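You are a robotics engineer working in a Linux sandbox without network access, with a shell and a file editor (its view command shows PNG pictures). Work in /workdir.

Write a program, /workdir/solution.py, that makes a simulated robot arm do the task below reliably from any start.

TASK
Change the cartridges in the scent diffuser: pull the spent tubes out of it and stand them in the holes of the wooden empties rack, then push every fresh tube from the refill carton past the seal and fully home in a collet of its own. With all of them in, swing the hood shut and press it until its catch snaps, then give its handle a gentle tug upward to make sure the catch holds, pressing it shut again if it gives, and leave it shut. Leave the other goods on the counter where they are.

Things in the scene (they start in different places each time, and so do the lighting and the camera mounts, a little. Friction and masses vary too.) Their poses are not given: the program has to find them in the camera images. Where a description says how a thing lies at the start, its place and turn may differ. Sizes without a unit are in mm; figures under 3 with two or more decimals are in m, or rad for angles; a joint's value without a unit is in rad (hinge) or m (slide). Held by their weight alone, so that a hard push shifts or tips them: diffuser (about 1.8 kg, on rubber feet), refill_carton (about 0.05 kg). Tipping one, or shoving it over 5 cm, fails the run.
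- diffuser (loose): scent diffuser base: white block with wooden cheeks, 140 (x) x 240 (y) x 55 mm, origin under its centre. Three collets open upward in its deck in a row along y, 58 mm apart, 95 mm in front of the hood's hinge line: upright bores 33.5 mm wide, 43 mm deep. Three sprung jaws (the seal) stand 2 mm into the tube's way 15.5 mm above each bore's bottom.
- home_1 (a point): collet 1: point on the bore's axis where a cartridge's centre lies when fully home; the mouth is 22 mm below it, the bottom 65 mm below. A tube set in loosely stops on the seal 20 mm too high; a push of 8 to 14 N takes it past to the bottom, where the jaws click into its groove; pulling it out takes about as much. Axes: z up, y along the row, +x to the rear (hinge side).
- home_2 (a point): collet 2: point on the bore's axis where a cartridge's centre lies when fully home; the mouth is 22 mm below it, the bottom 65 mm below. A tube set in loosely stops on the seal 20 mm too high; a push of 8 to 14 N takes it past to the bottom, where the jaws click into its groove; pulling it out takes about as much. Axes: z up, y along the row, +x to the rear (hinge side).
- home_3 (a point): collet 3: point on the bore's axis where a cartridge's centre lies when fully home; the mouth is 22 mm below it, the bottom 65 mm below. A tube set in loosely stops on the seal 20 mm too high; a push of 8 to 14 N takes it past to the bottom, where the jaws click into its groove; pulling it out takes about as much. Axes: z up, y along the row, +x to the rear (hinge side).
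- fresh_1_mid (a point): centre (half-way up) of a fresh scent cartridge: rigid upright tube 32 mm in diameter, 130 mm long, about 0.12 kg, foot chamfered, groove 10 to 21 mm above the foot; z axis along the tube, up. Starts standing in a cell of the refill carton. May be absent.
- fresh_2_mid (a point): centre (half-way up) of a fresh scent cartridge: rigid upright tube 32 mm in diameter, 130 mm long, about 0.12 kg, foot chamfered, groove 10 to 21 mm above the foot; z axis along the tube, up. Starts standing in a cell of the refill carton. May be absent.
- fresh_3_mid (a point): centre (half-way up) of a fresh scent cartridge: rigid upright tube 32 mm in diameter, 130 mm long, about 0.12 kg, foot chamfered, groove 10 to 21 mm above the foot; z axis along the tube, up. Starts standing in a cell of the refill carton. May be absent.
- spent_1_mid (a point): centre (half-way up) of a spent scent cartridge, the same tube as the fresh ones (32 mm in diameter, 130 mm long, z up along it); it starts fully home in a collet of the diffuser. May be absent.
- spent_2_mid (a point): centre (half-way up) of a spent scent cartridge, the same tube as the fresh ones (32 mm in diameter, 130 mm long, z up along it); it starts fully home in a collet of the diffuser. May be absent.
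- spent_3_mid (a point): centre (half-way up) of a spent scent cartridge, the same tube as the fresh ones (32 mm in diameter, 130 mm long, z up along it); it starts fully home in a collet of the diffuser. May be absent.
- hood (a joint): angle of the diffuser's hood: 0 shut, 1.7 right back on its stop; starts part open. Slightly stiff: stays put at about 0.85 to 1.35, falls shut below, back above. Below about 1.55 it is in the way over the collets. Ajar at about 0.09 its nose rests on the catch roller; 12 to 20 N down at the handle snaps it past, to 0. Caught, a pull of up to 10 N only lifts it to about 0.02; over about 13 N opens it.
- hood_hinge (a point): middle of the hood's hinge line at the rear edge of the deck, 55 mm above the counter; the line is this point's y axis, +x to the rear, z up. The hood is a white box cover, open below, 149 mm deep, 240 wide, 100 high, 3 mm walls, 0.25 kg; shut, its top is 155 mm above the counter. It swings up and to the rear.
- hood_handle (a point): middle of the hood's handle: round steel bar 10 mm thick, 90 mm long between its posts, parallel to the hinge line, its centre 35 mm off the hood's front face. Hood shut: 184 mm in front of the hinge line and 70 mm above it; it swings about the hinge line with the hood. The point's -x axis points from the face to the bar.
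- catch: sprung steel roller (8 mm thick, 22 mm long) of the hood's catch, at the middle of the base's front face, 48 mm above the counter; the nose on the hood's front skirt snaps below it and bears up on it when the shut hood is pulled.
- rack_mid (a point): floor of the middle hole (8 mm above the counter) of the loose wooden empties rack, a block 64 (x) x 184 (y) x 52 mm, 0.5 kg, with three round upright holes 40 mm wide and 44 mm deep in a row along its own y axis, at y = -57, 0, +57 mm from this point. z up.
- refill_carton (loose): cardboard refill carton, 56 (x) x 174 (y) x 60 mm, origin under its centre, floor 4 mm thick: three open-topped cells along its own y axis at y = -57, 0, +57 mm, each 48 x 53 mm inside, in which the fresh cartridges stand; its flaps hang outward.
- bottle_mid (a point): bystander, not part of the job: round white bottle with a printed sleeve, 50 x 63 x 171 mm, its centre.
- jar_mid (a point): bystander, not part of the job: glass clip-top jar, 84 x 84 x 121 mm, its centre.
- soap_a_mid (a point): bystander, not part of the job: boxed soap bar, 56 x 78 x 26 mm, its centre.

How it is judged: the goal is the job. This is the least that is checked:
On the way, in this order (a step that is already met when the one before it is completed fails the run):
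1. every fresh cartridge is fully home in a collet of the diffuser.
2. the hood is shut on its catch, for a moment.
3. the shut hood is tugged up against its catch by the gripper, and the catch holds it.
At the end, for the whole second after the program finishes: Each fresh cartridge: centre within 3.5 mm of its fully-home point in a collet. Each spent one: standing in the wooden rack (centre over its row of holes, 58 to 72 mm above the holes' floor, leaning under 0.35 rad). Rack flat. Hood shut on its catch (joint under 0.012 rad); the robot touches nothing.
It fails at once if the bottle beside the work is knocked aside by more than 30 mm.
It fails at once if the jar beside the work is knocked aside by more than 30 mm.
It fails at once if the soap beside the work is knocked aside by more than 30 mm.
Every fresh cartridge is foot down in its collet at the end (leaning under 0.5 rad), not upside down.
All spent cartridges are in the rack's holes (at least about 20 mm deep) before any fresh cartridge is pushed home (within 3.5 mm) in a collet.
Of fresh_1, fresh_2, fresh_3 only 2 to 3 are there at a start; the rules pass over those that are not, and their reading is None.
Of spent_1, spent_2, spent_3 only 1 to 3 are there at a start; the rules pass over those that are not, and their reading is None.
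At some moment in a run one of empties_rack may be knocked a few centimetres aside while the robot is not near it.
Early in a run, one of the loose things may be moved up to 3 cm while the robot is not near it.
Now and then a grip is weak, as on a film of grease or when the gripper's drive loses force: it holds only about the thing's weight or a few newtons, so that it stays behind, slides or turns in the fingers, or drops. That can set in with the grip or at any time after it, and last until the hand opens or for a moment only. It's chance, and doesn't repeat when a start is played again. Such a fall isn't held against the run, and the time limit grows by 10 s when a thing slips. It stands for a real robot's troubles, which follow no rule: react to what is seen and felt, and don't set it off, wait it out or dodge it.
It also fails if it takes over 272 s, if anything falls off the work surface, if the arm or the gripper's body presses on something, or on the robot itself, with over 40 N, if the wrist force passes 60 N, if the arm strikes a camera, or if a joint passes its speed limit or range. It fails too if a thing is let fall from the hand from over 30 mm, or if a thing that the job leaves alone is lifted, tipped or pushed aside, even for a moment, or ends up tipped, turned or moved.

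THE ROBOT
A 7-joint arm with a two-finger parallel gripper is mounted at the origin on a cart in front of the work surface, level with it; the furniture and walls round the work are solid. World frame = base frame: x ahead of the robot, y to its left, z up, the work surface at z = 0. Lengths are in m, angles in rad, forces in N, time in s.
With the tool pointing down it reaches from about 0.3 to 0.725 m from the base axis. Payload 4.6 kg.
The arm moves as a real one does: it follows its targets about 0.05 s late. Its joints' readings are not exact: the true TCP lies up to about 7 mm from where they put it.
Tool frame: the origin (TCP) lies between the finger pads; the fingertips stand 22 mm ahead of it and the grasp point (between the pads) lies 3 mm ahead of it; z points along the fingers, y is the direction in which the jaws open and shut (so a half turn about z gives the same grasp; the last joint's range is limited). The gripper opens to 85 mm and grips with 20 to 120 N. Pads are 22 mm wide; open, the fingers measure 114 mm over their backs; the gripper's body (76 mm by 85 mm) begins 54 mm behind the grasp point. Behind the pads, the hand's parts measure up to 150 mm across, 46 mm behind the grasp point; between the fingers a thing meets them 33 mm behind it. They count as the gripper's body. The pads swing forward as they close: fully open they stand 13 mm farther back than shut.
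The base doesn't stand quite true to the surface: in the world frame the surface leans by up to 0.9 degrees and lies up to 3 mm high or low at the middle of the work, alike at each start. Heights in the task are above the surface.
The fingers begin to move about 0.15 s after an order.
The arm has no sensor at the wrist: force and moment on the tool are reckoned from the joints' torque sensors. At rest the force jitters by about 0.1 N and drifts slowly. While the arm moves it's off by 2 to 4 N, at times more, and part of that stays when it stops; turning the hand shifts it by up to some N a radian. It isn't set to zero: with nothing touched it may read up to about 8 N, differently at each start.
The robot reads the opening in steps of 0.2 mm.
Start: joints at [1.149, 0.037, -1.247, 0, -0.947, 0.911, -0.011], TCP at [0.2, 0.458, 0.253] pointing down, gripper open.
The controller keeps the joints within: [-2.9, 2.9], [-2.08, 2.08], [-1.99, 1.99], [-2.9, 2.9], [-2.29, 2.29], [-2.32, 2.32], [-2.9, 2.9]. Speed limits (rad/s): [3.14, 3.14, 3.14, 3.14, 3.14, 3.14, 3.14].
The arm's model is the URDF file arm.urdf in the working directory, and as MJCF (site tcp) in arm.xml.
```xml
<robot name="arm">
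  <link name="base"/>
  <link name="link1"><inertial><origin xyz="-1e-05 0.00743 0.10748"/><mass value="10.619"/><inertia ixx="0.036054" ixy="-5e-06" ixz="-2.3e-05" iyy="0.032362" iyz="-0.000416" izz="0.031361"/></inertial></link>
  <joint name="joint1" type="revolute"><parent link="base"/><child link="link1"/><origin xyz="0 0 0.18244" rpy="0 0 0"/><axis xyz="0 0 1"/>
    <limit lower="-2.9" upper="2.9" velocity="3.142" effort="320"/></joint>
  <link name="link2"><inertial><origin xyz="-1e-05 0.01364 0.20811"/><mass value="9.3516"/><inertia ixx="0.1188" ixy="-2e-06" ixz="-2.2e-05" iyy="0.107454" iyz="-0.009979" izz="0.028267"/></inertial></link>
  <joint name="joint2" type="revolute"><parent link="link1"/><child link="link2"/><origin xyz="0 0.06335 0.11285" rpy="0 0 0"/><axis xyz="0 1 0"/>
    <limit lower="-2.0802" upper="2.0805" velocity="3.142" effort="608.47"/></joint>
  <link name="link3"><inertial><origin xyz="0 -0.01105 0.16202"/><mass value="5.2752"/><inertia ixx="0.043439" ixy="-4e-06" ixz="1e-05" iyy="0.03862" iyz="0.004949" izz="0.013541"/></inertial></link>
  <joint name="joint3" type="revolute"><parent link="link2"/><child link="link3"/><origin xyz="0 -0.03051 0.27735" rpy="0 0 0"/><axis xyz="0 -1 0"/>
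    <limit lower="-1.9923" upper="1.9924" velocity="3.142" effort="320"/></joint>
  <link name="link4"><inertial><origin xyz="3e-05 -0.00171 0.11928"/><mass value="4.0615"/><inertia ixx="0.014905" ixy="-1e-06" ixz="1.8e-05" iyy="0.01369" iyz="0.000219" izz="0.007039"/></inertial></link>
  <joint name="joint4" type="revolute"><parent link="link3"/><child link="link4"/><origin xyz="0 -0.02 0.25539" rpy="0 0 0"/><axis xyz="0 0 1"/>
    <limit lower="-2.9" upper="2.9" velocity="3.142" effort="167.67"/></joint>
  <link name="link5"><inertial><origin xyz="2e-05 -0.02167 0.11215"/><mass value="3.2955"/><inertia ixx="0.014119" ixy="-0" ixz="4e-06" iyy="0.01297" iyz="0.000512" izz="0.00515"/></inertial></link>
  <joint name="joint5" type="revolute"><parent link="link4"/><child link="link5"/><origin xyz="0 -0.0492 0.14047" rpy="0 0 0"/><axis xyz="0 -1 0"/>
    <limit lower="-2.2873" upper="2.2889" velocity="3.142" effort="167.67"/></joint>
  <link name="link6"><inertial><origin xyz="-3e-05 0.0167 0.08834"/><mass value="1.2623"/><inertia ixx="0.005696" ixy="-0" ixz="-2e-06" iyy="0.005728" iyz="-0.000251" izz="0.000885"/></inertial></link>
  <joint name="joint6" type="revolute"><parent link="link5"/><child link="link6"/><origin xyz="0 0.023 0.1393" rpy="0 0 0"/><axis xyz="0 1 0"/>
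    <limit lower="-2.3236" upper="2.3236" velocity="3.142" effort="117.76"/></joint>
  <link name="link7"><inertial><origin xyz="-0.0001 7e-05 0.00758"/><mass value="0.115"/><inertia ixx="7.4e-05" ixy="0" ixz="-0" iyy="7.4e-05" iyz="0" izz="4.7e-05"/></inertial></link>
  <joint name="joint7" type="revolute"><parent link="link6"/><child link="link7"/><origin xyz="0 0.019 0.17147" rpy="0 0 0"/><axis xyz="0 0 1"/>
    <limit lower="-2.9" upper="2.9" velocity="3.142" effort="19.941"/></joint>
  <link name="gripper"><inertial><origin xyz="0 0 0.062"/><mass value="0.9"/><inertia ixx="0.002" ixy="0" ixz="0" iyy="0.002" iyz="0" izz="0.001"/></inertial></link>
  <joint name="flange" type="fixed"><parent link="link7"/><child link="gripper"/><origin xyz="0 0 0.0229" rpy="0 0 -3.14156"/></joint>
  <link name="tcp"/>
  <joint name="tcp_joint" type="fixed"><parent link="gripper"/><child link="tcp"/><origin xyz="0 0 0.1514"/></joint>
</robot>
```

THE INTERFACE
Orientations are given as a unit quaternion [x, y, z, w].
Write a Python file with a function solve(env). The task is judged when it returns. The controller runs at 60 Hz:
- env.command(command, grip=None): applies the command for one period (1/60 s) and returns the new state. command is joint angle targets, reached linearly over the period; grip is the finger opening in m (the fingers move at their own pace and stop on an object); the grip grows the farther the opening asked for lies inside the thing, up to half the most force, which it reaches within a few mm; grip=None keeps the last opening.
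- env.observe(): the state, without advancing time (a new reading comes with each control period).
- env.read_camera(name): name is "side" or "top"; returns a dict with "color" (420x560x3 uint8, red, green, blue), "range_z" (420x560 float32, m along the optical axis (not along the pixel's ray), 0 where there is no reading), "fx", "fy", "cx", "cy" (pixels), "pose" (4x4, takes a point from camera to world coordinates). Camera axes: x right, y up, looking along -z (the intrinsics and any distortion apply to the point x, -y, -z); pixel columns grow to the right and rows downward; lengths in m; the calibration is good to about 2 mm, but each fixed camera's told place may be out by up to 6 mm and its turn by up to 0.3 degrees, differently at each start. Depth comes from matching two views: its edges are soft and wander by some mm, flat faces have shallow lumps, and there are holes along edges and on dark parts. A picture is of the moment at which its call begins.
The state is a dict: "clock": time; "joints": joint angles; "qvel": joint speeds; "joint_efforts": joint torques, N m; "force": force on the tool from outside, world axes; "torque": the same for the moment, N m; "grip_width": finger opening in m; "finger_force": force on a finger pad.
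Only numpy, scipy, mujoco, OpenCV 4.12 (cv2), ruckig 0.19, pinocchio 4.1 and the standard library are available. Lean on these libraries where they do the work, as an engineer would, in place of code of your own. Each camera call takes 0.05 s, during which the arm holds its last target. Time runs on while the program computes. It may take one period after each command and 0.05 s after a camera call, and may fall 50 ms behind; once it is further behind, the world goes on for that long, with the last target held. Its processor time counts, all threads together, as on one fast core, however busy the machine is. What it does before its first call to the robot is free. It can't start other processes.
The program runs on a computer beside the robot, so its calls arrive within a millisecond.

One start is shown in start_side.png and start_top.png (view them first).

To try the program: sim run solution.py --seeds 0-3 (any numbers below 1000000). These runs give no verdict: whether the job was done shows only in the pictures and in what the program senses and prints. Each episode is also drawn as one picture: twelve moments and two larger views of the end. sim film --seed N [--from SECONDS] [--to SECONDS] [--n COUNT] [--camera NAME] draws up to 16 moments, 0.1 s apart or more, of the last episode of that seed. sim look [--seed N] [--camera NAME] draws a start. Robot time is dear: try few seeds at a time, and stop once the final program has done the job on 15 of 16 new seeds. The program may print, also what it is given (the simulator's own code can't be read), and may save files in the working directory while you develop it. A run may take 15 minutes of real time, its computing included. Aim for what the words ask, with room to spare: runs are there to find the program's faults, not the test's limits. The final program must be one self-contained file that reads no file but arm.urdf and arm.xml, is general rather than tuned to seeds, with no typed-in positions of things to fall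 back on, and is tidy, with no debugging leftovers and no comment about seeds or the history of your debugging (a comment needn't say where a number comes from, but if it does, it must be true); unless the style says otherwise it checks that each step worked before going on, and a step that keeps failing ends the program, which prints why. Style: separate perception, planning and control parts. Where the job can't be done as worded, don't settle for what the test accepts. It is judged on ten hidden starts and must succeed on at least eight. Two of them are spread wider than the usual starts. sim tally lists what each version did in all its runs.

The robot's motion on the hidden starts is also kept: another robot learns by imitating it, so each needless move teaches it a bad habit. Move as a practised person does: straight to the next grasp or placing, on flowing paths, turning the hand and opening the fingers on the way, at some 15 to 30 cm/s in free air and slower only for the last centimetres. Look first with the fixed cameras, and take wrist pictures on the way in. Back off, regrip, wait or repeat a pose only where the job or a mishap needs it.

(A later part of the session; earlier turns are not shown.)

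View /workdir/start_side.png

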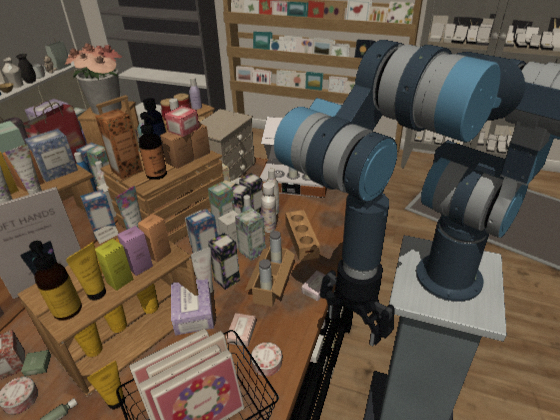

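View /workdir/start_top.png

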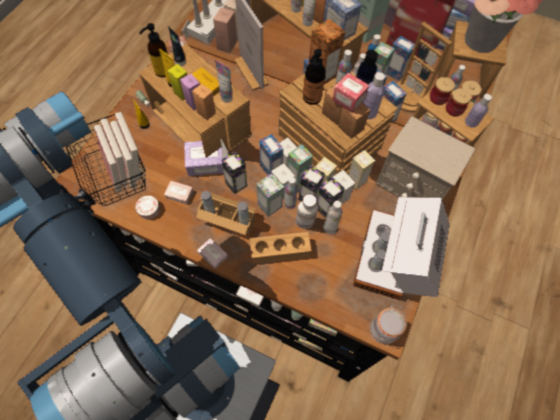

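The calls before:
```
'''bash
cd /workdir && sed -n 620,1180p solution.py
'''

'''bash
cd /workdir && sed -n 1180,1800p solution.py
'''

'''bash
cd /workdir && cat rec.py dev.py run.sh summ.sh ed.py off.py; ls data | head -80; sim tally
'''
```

```text
        return cv2.blur(caps.astype(np.float32), (3, 3))

    @staticmethod
    def _tube_near(top, caps, foot, reach):
        """The foot of a tube that stands within reach of a guess, or None."""
        shifts = shift_grid(reach, 0.002)
        evidence = caps[Plan.cells(foot + shifts)]
        best = (top.score_shifted(standing_tube_outline(foot, top.eye), shifts) + 0.4 * evidence).argmax()
        return foot + shifts[best] if evidence[best] > 0.4 else None

    def _find_carton(self, top, cardboard):
        taken = Plan.footprint(to_counter(self.belief["rack"], box_corners((-0.04, 0.04), (-0.1, 0.1), (0,))))
        taken |= Plan.footprint(to_counter(self.belief["diffuser"], box_corners((-0.07, 0.1), (-0.13, 0.13), (0,))))
        caps = self._caps(top, CARTON_FLOOR + TUBE_LENGTH) * ~taken
        _, *pose = Plan.match([(cardboard * ~taken, carton_template), (caps, cells_template)],
                              0.14, np.arange(0, np.pi, np.pi / 24))[0]
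        for cell, xy in enumerate(ROW):
            foot = self._tube_near(top, caps, to_counter(pose, (*xy, CARTON_FLOOR)), 0.018)
            if foot is not None:
                self.fresh.add(cell)
                self.belief.reset(f"fresh{cell}", foot[:2])
                self._align_fresh(top, cell)
        if len(self.fresh) < 2:
            raise Failure("the carton with the fresh cartridges was not found")
        self.belief.reset("carton", self._search([top], lambda p, _: to_counter(p, CARTON_OUTLINE), pose, 0.012, 0.16)[1])

    def _register(self, side):
        """Tie the side camera to the top one by the things that both see."""
        def outline():
            return np.vstack([to_counter(self.belief["rack"], RACK_OUTLINE), to_counter(self.belief["diffuser"], DECK_OUTLINE)]
                             + [standing_tube_outline(self.fresh_foot(cell), side.eye, cap=False) for cell in self.fresh])

        keys = ["rack", "diffuser"] + [f"fresh{cell}" for cell in self.fresh]
        side.align(outline, keys, self._image_shift(side, outline(), 0.02), least=0.2)

    @staticmethod
    def _image_shift(picture, outline, reach):
        axes = picture.told[:3, :3]
        shifts = shift_grid(reach, 0.002, axes[:, 0], axes[:, 1])
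        return shifts[picture.score_shifted(outline, shifts).argmax()]

    def _map_clutter(self, top):
        """Heights of all but the arm and the things of the job, whose places may change."""
        cloud, diffuser = top.cloud(), self.belief["diffuser"]
        base = to_counter(diffuser, box_corners((-0.075, 0.075), (-0.125, 0.125), (0, DECK_Z)))
        known = [base, to_counter(self.belief["rack"], box_corners((-0.032, 0.032), (-0.092, 0.092), (0, RACK_Z))),
                 to_counter(self.belief["carton"], box_corners((-0.045, 0.045), (-0.1, 0.1), (0, CARTON_Z)))]
        known += [tube_corners(self.fresh_foot(cell)) for cell in self.fresh] + [tube_corners(self.collet(i)) for i in range(3)]
        hood = top.covered(on_hood(diffuser, np.vstack([HOOD_CORNERS, HANDLE_CORNERS])))
        skip = hood | top.arm_mask() | (top.depth == 0)
        for corners in known:
            skip |= top.covered(corners) & (cloud[..., 2] < corners[:, 2].max() + 0.02)
        self.clutter = np.zeros(Plan.XY.shape[:2], np.float32)
        np.maximum.at(self.clutter, Plan.cells(cloud[~skip]), cloud[~skip][:, 2])
        # The top of a bottle could hide behind the hood, beside the diffuser.
        hidden = top.cloud_at(0.18)[hood & (cloud[..., 2] > 0.18)]
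        hidden = hidden[abs((hidden[:, :2] - diffuser[:2]) @ rot_z(diffuser[2])[:2, 1]) > 0.135]
        np.maximum.at(self.clutter, Plan.cells(hidden), 0.18)

    # Keeping track.

    @staticmethod
    def _rack_outline(pose, _):
        return to_counter(pose, RACK_OUTLINE)

    @staticmethod
    def _fresh_outline(xy, picture):
        return standing_tube_outline(np.r_[xy, CARTON_FLOOR], picture.eye)

    def _align_fresh(self, picture, cell):
        # At the side camera's low angle the cap's edges run together; only the tube's sides are exact.
        return picture.align(lambda: standing_tube_outline(self.fresh_foot(cell), picture.eye, cap=picture.name == "top"),
                             [f"fresh{cell}"], least=0.4)

    def _moved_to(self, pictures, outline, pose, reach, turn):
        """A pose that fits the pictures clearly better than the believed one, or None."""
        near, _ = self._search(pictures, outline, pose, 0.003, 0, 0.0015)
        far, _ = self._search(pictures, outline, pose, reach, 0, 0.004)
        if near > 0.45 and far < near + 0.02:
            return None
        _, rough = self._search(pictures, lambda *args: outline(*args)[::2], pose, reach, turn, 0.004)
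        best, found = self._search(pictures, outline, rough, 0.003, min(turn, 0.04), 0.0015)
        return found if best > max(near + 0.07, 0.42) else None

    def see_rack(self, pictures):
        """Follow the rack; returns whether the pictures show where it is."""
        moved = self._moved_to(pictures, self._rack_outline, self.belief["rack"], 0.07, 0.4)
        if moved is not None:
            print("the rack has been moved")
            self.belief.reset("rack", moved)
        seen = [p.align(lambda: to_counter(self.belief["rack"], RACK_OUTLINE), ["rack"]) for p in pictures]
        return any(seen) or self._rack_in_place(pictures[0])

    def _rack_in_place(self, picture):
        """In the arm's shadow the rack's edges fade, but depth still tells whether it is about where it was."""
        shifts = shift_grid(0.06, 0.005)
        top, around = (picture.above(to_counter(self.belief["rack"], points) + shifts[:, None])
                       for points in (RACK_TOP, RACK_SURROUND))
        scores = (np.where(top > 0.025, 0.5, np.exp(-(top / 0.014) ** 2)).mean(1)
                  + np.where(around > 0.025, 0.5, np.clip(-around / 0.02, 0, 1)).mean(1))
        return scores[np.linalg.norm(shifts, axis=1) < 0.011].max() > max(1.35, scores.max() - 0.11)

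    def see_diffuser(self, pictures):
        moved = self._moved_to(pictures, lambda p, _: diffuser_outline(p), self.belief["diffuser"], 0.04, 0.2)
        if moved is not None:
            print("the diffuser has been moved")
            self.belief.reset("diffuser", moved)
        for picture in pictures:
            picture.align(lambda: diffuser_outline(self.belief["diffuser"]), ["diffuser"], least=0.2)

    def see_carton(self, pictures):
        old = self.belief["carton"]
        feet = {cell: (self.fresh_foot(cell) - [*old[:2], 0]) @ rot_z(old[2]) for cell in self.fresh}

        def outline(pose, picture):
            return np.vstack([to_counter(pose, CARTON_OUTLINE)[::2]]
                             + [standing_tube_outline(to_counter(pose, f), picture.eye) for f in feet.values()])

        moved = self._moved_to(pictures, outline, old, 0.04, 0.2) if feet else None
        if moved is not None:
            print("the carton has been moved")
            self.belief.reset("carton", moved)
        for cell, foot in feet.items():
            key = f"fresh{cell}"
            if moved is not None:
                self.belief.reset(key, to_counter(moved, foot)[:2])
            nudged = self._moved_to(pictures, self._fresh_outline, self.belief[key], 0.012, 0)
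            if nudged is not None:
                self.belief.reset(key, nudged)
            for picture in pictures:
                self._align_fresh(picture, cell)

    @staticmethod
    def _hood_face_scores(pictures, pose, angles):
        faces = np.array([on_hood([*pose[:3], angle], HOOD_FACE) for angle in angles])
        return np.mean([np.exp(-(p.above(faces) / 0.012) ** 2).mean(1) for p in pictures], 0)

    def see_hood(self, pictures):
        """Find the hood's angle anew."""
        pose = self.belief["diffuser"]
        angles = np.arange(0, HOOD_OPEN + 0.03, 0.015)
        outlines = [on_hood([*pose[:3], angle], HOOD_OUTLINE[::2]) for angle in angles]
        scores = np.mean([p.score(outlines) for p in pictures], 0) + 0.5 * self._hood_face_scores(pictures, pose, angles)
        self.belief.reset("diffuser", angles[scores.argmax()], 3)
        return angles[scores.argmax()]

    def see_hand(self, pictures):
        """Tie the arm to the cameras by the round parts of its wrist."""
        for picture in pictures:
            def outline():
                position, axes = self.belief.hand(picture.joints)
                return cylinder_outline(position, -axes[:, 2], picture.eye,
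                                        sides=[(0.0321, 0.185, 0.26), (0.0377, 0.116, 0.148)],
                                        rims=[(0.0321, 0.175), (0.0292, 0.152)])

            # From above, the forearm hides much of the wrist, and a wide search would lock onto other edges.
            shift = self._image_shift(picture, outline(), 0.02) if picture.name == "side" else np.zeros(3)
            picture.align(outline, self.HAND_KEYS, shift, least=0.5 if picture.name == "side" else 0.35)

    def check_collets(self, pictures):
        """Tell by depth which collets hold a tube; one that is hidden keeps its state."""
        for i in range(3):
            votes = []
            for picture in pictures:
                foot = self.collet(i)
                toward = unit((picture.eye - foot) * [1, 1, 0])
                gaps = picture.above(foot + TUBE_RADIUS * toward + np.linspace(0.085, 0.12, 6)[:, None] * UP)
                votes += [gap > -0.028 for gap in gaps if gap < 0.025]
            if len(votes) >= 3:
                (self.loaded.add if np.mean(votes) > 0.5 else self.loaded.discard)(i)

    def find_stray(self, top):
        """The (foot, head) of a dropped tube: a grey thing outside the collets that was not there at the start."""
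        new = is_grey(top.colour) & (np.linalg.norm(top.colour - self.first.colour, axis=-1) > 20)
        new &= (top.height > 0.008) & (top.height < 0.18) & ~top.arm_mask() & ~self.first.arm_mask()
        diffuser = self.belief["diffuser"]
        new &= ~top.covered(on_hood(diffuser, np.vstack([HOOD_CORNERS, HANDLE_CORNERS])), 2)
        deck = top.covered(to_counter(diffuser, box_corners((-0.07, 0.07), (-0.12, 0.12), (0, DECK_Z))), 2)
        new &= np.where(deck, top.height > DECK_Z + 0.012, top.height > self.first.height - 0.06)
        new &= deck | (top.height > self.first.height + 0.006) | ~is_grey(self.first.colour)
        for foot in self.standing_tubes() + [self.collet(i) + lift * UP for i in range(3) for lift in (0, 0.02)]:
            new &= ~top.covered(tube_corners(foot), 2)
        new = cv2.morphologyEx(new.astype(np.uint8), cv2.MORPH_OPEN, np.ones((3, 3)))
        count, labels, stats, _ = cv2.connectedComponentsWithStats(cv2.morphologyEx(new, cv2.MORPH_CLOSE, np.ones((5, 5))))
        areas = stats[1:, cv2.CC_STAT_AREA]
        if count < 2 or areas.max() < 70:
            return None
        blob = labels == 1 + areas.argmax()
        if np.percentile(top.height[blob], 90) > 0.105:
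            return self._standing_stray(top, blob)
        return self._lying_stray(top, blob)

    def _standing_stray(self, top, blob):
        highest = blob & (top.height > np.percentile(top.height[blob], 75))
        guess = np.r_[np.median(top.cloud_at(TUBE_LENGTH)[highest], 0)[:2], 0.0]
        cells = to_counter(self.belief["carton"], [(*xy, CARTON_FLOOR) for xy in ROW])
        for seat in [*cells, *map(self.hole, range(3))]:
            if np.linalg.norm((seat - guess)[:2]) < 0.025:
                guess[2] = seat[2]
        foot = self._tube_near(top, self._caps(top, guess[2] + TUBE_LENGTH), guess, 0.016)
        return None if foot is None else (foot, foot + TUBE_LENGTH * UP)

    def _lying_stray(self, top, blob):
        points = top.cloud()[blob & (top.depth > 0)]
        along = np.linalg.svd(points[:, :2] - points[:, :2].mean(0), full_matrices=False)[2][0]
        slope, surface = np.polyfit((points[:, :2] - points[:, :2].mean(0)) @ along, points[:, 2], 1)
        # One end may be propped on something.
        heights = np.maximum(surface - 0.004 + slope * TUBE_LENGTH / 2 * np.array([-1, 1]), TUBE_RADIUS)
        if heights.max() < TUBE_RADIUS + 0.016:
            heights[:] = TUBE_RADIUS
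        rise = np.clip(heights[1] - heights[0], -0.09, 0.09)
        half = np.array([np.sqrt(TUBE_LENGTH ** 2 - rise ** 2), 0, rise]) / 2

        def ends(pose):
            return to_counter(pose, heights.mean() * UP + [-half, half])

        def outline(pose, picture):
            a, b = ends(pose)
            axis = unit(b - a)
            across = TUBE_RADIUS * unit(np.cross(axis, picture.eye - a))
            sides = cylinder_outline(a, axis, picture.eye, sides=[(TUBE_RADIUS, 0.005, TUBE_LENGTH - 0.003)])
            return np.vstack([sides[::2]] + [line(end - 0.8 * across, end + 0.8 * across, 0.003) for end in (a, b)])

        centre = top.cloud_at(heights.mean())[blob].mean(0)
        fit, pose = self._search([top], outline, [*centre[:2], np.arctan2(along[1], along[0])], 0.02, 0.2, 0.002)
        if fit < 0.3:
            return None
        a, b = ends(pose)
        facing = TUBE_RADIUS * unit(np.cross(np.cross(b - a, top.eye - a), b - a))
        shade = top.sample(top.colour, top.project(np.linspace(a, b, 66) + facing)).mean(-1)
        # The foot is the end with the wide dark band.
        dark_a, dark_b = (s[4:10].mean() / s[13:20].mean() for s in (shade, shade[::-1]))
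        return (a, b) if dark_a < dark_b else (b, a)

    def see_stray(self, pictures, foot):
        """Take note of a dropped tube that stands near foot."""
        self.stray_floor = foot[2]
        _, found = self._search(pictures, lambda xy, p: standing_tube_outline(np.r_[xy, foot[2]], p.eye),
                                foot[:2], 0.006, 0, 0.0015)
        self.belief.reset("stray", found)

    def free_spots(self, top):
        """Places with bare counter all round."""
        bare = (abs(top.above(Plan.level(0.0))) < 0.012).astype(np.uint8)
        return Plan.XY[::4, ::4][cv2.erode(bare, Plan.disc(0.04))[::4, ::4] > 0]

    def feel_foot(self, joints, seat, key, spread):
        """The held tube's foot is at seat(), within spread along the tool's three axes."""
        axes = self.belief.hand(joints)[1]
        return self.belief.fuse(lambda: (self.belief.foot(joints) - seat()) @ axes,
                                self.HAND_KEYS + ["held", key], np.diag(np.square(spread)))


# ---------------------------------------------------------------------------------------- planning

def timing(way, limit, end_speed=0.0, acceleration=0.8):
    """The way covered at each control period, from rest, under a speed limit given along the way."""
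    squared = np.r_[0.0, limit[1:-1], end_speed] ** 2
    gain = 2 * acceleration * way
    squared = np.minimum.accumulate(squared - gain) + gain
    squared = np.minimum.accumulate((squared + gain)[::-1])[::-1] - gain
    speed = np.sqrt(np.maximum(squared, 0))
    times = np.r_[0, np.cumsum(2 * np.diff(way) / np.maximum(speed[1:] + speed[:-1], 1e-6))]
< truncated lines 264-284 >
...axis=0)[pad:-pad]
        way = self._way(poses)
        bend = np.linalg.norm(np.gradient(np.gradient(poses[:, :3], way, axis=0), way, axis=0), axis=1)
        limit = np.minimum(self.SPEED, np.sqrt(self.SIDEWAYS / np.maximum(bend, 1e-6)))
        for distance, zones in ((way, slow_start), (way[-1] - way, slow_end)):
            for length, speed in zones:
                limit = np.where(distance <= length, np.minimum(limit, speed), limit)
        self.way, self.end_speed = timing(way, limit, end_speed), end_speed
        self.poses = self._at(self.way, way, poses)

    def _way(self, poses):
        return np.r_[0, np.cumsum(np.linalg.norm(np.diff(poses, axis=0) * self.METRIC, axis=1) + 1e-9)]

    @staticmethod
    def _at(ticks, way, poses):
        return np.stack([np.interp(ticks, way, column) for column in poses.T], 1)

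    def at(self, period):
        return self._at([period], np.arange(len(self.poses)), self.poses)[0]


def upper_hull(values):
    """The lowest concave profile that lies over evenly spaced values."""
    hull = []
    for i, value in enumerate(values):
        while len(hull) > 1 and ((values[hull[-1]] - values[hull[-2]]) * (i - hull[-2])
                                 <= (value - values[hull[-2]]) * (hull[-1] - hull[-2])):
            hull.pop()
        hull.append(i)
    return np.interp(np.arange(len(values)), hull, values[hull])


class Planner:
    """Hand poses and routes that keep clear of what stands on the counter."""

    SHOULDER, WRIST_TO_TCP = np.array([0.0, 0.0, 0.295]), 0.346
    BAR_AHEAD = 0.005           # of the TCP, when the handle is held
    # The hand, open for a tube, and the wrist as balls: centre in the tool frame, radius.
    BALLS = np.array([(0, side * y, z, r) for side in (-1, 1) for y, z, r in
                      ((0.033, 0.008, 0.012), (0.042, -0.028, 0.02), (0.05, -0.068, 0.022))]
                     + [(0, 0, z, 0.044) for z in (-0.085, -0.125, -0.175, -0.225)] + [(0, 0, -0.346, 0.13)])

    def __init__(self, perception):
        self.see, self.belief = perception, perception.belief

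    def heights(self, without=None, hood=True):
        """Height map of everything, but for the tube that stands at `without`."""
        heights, diffuser = self.see.clutter.copy(), self.belief["diffuser"]
        solids = [to_counter(diffuser, box_corners((-0.07, 0.07), (-0.12, 0.12), (DECK_Z,))),
                  to_counter(self.belief["rack"], box_corners((-0.032, 0.032), (-0.092, 0.092), (RACK_Z,))),
                  to_counter(self.belief["carton"], box_corners((-0.04, 0.04), (-0.09, 0.09), (CARTON_Z,)))]
        if hood:
            solids += [on_hood(diffuser, HOOD_CORNERS), on_hood(diffuser, HANDLE_CORNERS)]
        solids += [arc(foot + TUBE_LENGTH * UP, TUBE_RADIUS - 0.002, 12)[:, 0] for foot in self.see.standing_tubes()
                   if without is None or np.linalg.norm((foot - without)[:2]) > 0.01]
        for corners in solids:
            inside = Plan.footprint(corners)
            heights[inside] = np.maximum(heights[inside], corners[:, 2].max())
        return heights

    @staticmethod
    def clearances(heights, poses, opening):
        """Least distance from the nearly upright hand to the height map, for each of some poses at about one place."""
        near = (heights > 0.07) & (abs(Plan.XY - poses[0][:2]) < 0.13).all(-1)
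        points = np.vstack([np.c_[Plan.XY[near], heights[near]], np.zeros(3)])
        half = opening / 2
        # Fingers, their roots, knuckles, outer links and body: half width, half span, reach ahead of the TCP.
        parts = np.array([(0.011, half + 0.0145, 0.022), (0.014, half + 0.024, -0.006), (0.02, half + 0.033, -0.02),
                          (0.02, 0.071, -0.052), (0.038, 0.043, -0.051)])
        result = []
        for pose in poses:
            x, y, z = ((points - pose[:3]) @ tool_axes(pose)).T
            gaps = np.maximum(np.stack([abs(x), abs(y), z])[None] - parts[:, :, None], 0)
            result.append(np.sqrt((gaps ** 2).sum(1).min()))
        return np.array(result)

    def leaning_clearance(self, columns, pose):
        """The same for a hand that leans far over, wrist included; columns are the map's (x, y, height)."""
        centres = pose[:3] + self.BALLS[:, :3] @ tool_axes(pose).T
        gaps = centres[:, None] - columns
        gaps[..., 2] = np.maximum(gaps[..., 2], 0)
        return (np.sqrt((gaps ** 2).sum(-1).min(1)) - self.BALLS[:, 3]).min()

    @staticmethod
    def _headings(position, step):
        """Headings of the jaws that keep the last joint well inside its range."""
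        return np.arctan2(position[1], position[0]) - np.pi / 2 + np.arange(-2.4, 2.4, step)

    def tube_grip(self, foot, heading, opening, facing_camera=False):
        """(cost, hand pose) for holding a tube that stands at foot, coming from a given heading.

        With the jaws in line with the side camera, touch tells what that camera cannot, and the other way round."""
        position = foot + HANG * UP
        headings = self._headings(position, 0.1)
        headings = headings[abs(headings - heading) < 1.75]
        poses = np.array([[*position, h, 0.0, 0.0] for h in headings])
        gaps = self.clearances(self.heights(without=foot), poses, opening)
        costs = 0.5 * abs(headings - heading) + 150 * np.maximum(0.018 - gaps, 0)
        if facing_camera:
            sight = foot - self.see.side_eye
            costs += 1.5 * abs(np.sin(headings - np.arctan2(sight[1], sight[0])))
        return costs.min(), poses[costs.argmin()]

    def stretch(self, position, axes):
        return np.linalg.norm(position - self.WRIST_TO_TCP * axes[:, 2] - self.SHOULDER, axis=-1)

    def handle_grip(self, heading, opening):
        """The hand's pose on the handle as a function of the hood's angle.

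        The hand leans away from the hood as it shuts, and toward the robot as far as its reach asks for."""
        def pose_at(angle, turn, lean, along, spare):
            diffuser = self.belief["diffuser"]
            bar = on_hood([*diffuser[:3], angle], HANDLE + [0, along, 0])
            outward = unit(bar * [1, 1, 0])
            tilt = (np.interp(angle, [0, 0.6, HOOD_OPEN], [lean, 0.28, 0.18]) * rot_z(diffuser[2])[:, 0]
                    + spare * min(max(angle, 0) / 1.1, 1) * outward)
            pose = np.r_[bar, diffuser[2] + turn, tilt[1], -tilt[0]]
            return shifted(pose, -self.BAR_AHEAD * tool_axes(pose)[:, 2])

        def within_reach(spare):
            poses = [pose_at(angle, 0, 0.4, 0, spare) for angle in (1.1, 1.4, HOOD_OPEN)]
            return all(self.stretch(p[:3] - 0.06 * tool_axes(p)[:, 2], tool_axes(p)) < 0.765 for p in poses)

        diffuser = self.belief["diffuser"]
        allowed = self._headings(diffuser, 0.1)
        turn = min((t for t in np.pi * np.arange(-2, 3) if allowed[0] < diffuser[2] + t < allowed[-1]),
                   key=lambda t: abs(diffuser[2] + t - heading))
        spare = next((s for s in np.arange(0, 0.6, 0.04) if within_reach(s)), 0.6)
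        styles = [(lean, along) for lean in (0.42, 0.33) for along in (0.0, -0.02, 0.02)]
        shut = [pose_at(0, turn, *style, spare) for style in styles]
        gaps = self.clearances(self.heights(hood=False), shut, opening)
        cramped = np.array([self.stretch(p[:3], tool_axes(p)) < 0.32 for p in shut])
        style = styles[(np.minimum(gaps, 0.018) - 0.005 * cramped * [lean for lean, _ in styles]).argmax()]
        return lambda angle: pose_at(angle, turn, *style, spare)

    def reachable(self, q, corners, overhead):
        """The joints at the end of a polyline of poses, or None if the arm cannot follow it with room to spare.

        overhead is the height map, widened by the size of the wrist's housings."""
        arm = self.belief.arm
        for a, b in zip(corners, corners[1:]):
            for pose in np.linspace(a, b, 3 + int(np.linalg.norm((b - a) * Path.METRIC) / 0.02)):
                q, before = self.belief.joints_for(q, pose), q
                wrist = arm.skeleton(q)[5:7]
                if (np.linalg.norm(self.belief.hand(q)[0] - pose[:3]) > 0.002 or abs(q - before).max() > 0.25
                        or (abs(q) > arm.model.jnt_range[:, 1] - 0.1).any()
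                        or np.linalg.norm(wrist[:, :2], axis=1).min() < 0.22
                        or (wrist[:, 2] < np.maximum(overhead[Plan.cells(wrist)] + 0.08, 0.16)).any()):
                    return None
        return q

    def standing_up(self, q, start, foot, head, spots):
        """Paths (to the grip, from it to a free spot, where that is) for standing up a tube that lies.

        The hand takes the tube leaning toward its head, and turns a quarter turn to lean the other way."""
        heights, axis = self.heights(), unit(head - foot)
        tall = cv2.dilate(heights, Plan.disc(0.005))[::2, ::2]
        columns = np.c_[Plan.XY[::2, ::2][tall > 0.02], tall[tall > 0.02]]
        overhead = cv2.dilate(heights, Plan.disc(0.125))
        jaws, level = unit(np.cross(UP, axis)), unit(axis * [1, 1, 0])
        upright = rotation(unit(np.cross(axis, UP)) * np.arccos(axis[2]))
        spots = spots[abs(np.linalg.norm(spots, axis=1) - 0.5) < 0.13]
        grips = []
        for lean in (0.8, 0.6, 0.4, 0.2):
            for from_head in (0.025, 0.045, 0.065):
                for side in (jaws, -jaws):
                    forward = -np.sin(lean) * level - np.cos(lean) * UP
                    axes = np.c_[np.cross(side, forward), side, forward]
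                    pose = hand_pose(head - from_head * axis - 0.011 / np.cos(lean) * forward, axes, start[3])
                    gap = self.leaning_clearance(columns, pose)
                    grips.append((200 * max(0.008 - gap, 0) - lean + 3 * from_head + 0.1 * abs(pose[3] - start[3]), gap, pose))
        for _, gap, grip in sorted(grips, key=lambda g: g[0]):
            approach = self.route(start, np.zeros(3), grip, (0.18 - grip[2]) * UP)
            q_grip = self.reachable(q, approach[np.r_[0, 1:42:5, 42]], overhead) if gap > -0.002 else None
            if q_grip is None:
                continue
            offset = (foot - grip[:3]) @ tool_axes(grip)
            places = [(np.linalg.norm(spot - grip[:2]) + 0.06 * abs(turn), spot, turn)
                      for spot in spots for turn in np.arange(-3, 3.1, 0.5)]
            for _, spot, turn in sorted(places, key=lambda p: p[0])[:400:2]:
                axes = rot_z(turn) @ upright @ tool_axes(grip)
                place = hand_pose(np.r_[spot, 0.006] - axes @ offset, axes, grip[3] + turn)
                if self.leaning_clearance(columns, place) < 0.015:
                    continue
                z = max(overhead[Plan.cells(np.linspace(grip, place, 10))].max() + 0.12, 0.17)
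                carry = np.array([grip, np.r_[grip[:2], z, grip[3:]], np.r_[place[:2], z, place[3:]], place])
                if self.reachable(q_grip, carry, overhead) is not None:
                    return approach, carry, np.r_[spot, 0.0]
        return None

    def route(self, start, way_out, goal, way_in, hang=None):
        """Corners from start to goal: straight out, over or round what is in between, and straight in."""
        heights = self.heights()
        parts = [(0.058, 0.045), (0.088, 0.012)]                  # radius, least height of the TCP over it
        if hang is not None:
            parts.append((TUBE_RADIUS + 0.016, hang + 0.03))
        floor = np.max([cv2.dilate(heights, Plan.disc(radius)) + over for radius, over in parts], 0)
        first, last = shifted(start, way_out), shifted(goal, way_in)
        share = np.linspace(0, 1, 41)
        span = (last - first)[:2]
        eased = share ** 2 * (3 - 2 * share)
        options = []
        for bulge in (0, 0.07, -0.07, 0.15, -0.15, 0.25, -0.25, 0.35, -0.35):
            poses = first + (last - first) * np.where(np.arange(6) < 3, share[:, None], eased[:, None])
            poses[:, :2] += bulge * (4 * share * (1 - share))[:, None] * [span[1], -span[0]]
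            poses[:, 2] = upper_hull(np.maximum(poses[:, 2], floor[Plan.cells(poses)]))
            poses[:, 2] += 0.05 * np.linalg.norm(span) * 4 * share * (1 - share)
            corners = np.vstack([start, poses, goal])
            cost = np.linalg.norm(np.diff(corners[:, :3], axis=0), axis=1).sum() + 0.5 * poses[:, 2].max()
            cost += 20 * max(self.stretch(poses[:, :3], TOOL_DOWN)[8:-8].max() - 0.78, 0)
            cost += 20 * max(0.36 - np.linalg.norm(poses[:, :2], axis=1).min(), 0)
            options.append((cost, corners))
        return min(options, key=lambda option: option[0])[1]


# ----------------------------------------------------------------------------------------- control

class Bump(Mishap):
    """The hand met something on its way."""


class LostGrip(Mishap):
    """What was held is no longer between the fingers."""


class WeakGrip(Mishap):
    """The tube slides in the fingers while it is still in its hole."""


def beyond(force, band):
    """The part of a force that exceeds the reading's uncertainty."""
    size = np.linalg.norm(force)
    return force * max(1 - band / size, 0) if size else force


class Controller:
    """Streams hand poses to the arm, and yields to force where the hand touches things."""

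    YIELD = 0.0025              # m/s per N
    JOINT_STEP = 2.2 * DT
    TUBE_SQUEEZE, HANDLE_SQUEEZE = 0.022, 0.0083     # openings asked for while holding

    def __init__(self, env, belief):
        self.env, self.belief = env, belief
        self.state = env.observe()
        self.q = self.state["joints"].copy()
        self.opening = 0.085
        self.held_width = None          # opening at which a tube was gripped, while one is held
        self.slid = False               # whether that tube has been felt to slide
        self.forces = deque([self.state["force"]], maxlen=30)
        self.pose = np.zeros(6)
        self.here()

    def here(self):
        """The commanded pose, by the latest belief."""
        self.pose = hand_pose(*self.belief.hand(self.q), self.pose[3])
        return self.pose

    def actual(self):
        return self.belief.hand(self.state["joints"])[0]

    def step(self, pose):
        change = self.belief.joints_for(self.q, pose) - self.q
        self.q = self.q + change * min(1, self.JOINT_STEP / max(abs(change).max(), 1e-9))
        self.pose = pose
        self.state = self.env.command(self.q, self.opening)
        self.forces.append(self.state["force"])
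        if self.held_width is not None:
            # The pads tilt inward as a tube slides toward their tips.
            narrower = self.held_width - self.state["grip_width"]
            self.slid |= self.state["finger_force"] < 45 or narrower > 0.0007
            if narrower > 0.005:
                self.held_width = None
                raise LostGrip("the tube slipped out of the fingers")

    def force(self, count=1):
        return np.mean(list(self.forces)[-count:], 0)
```

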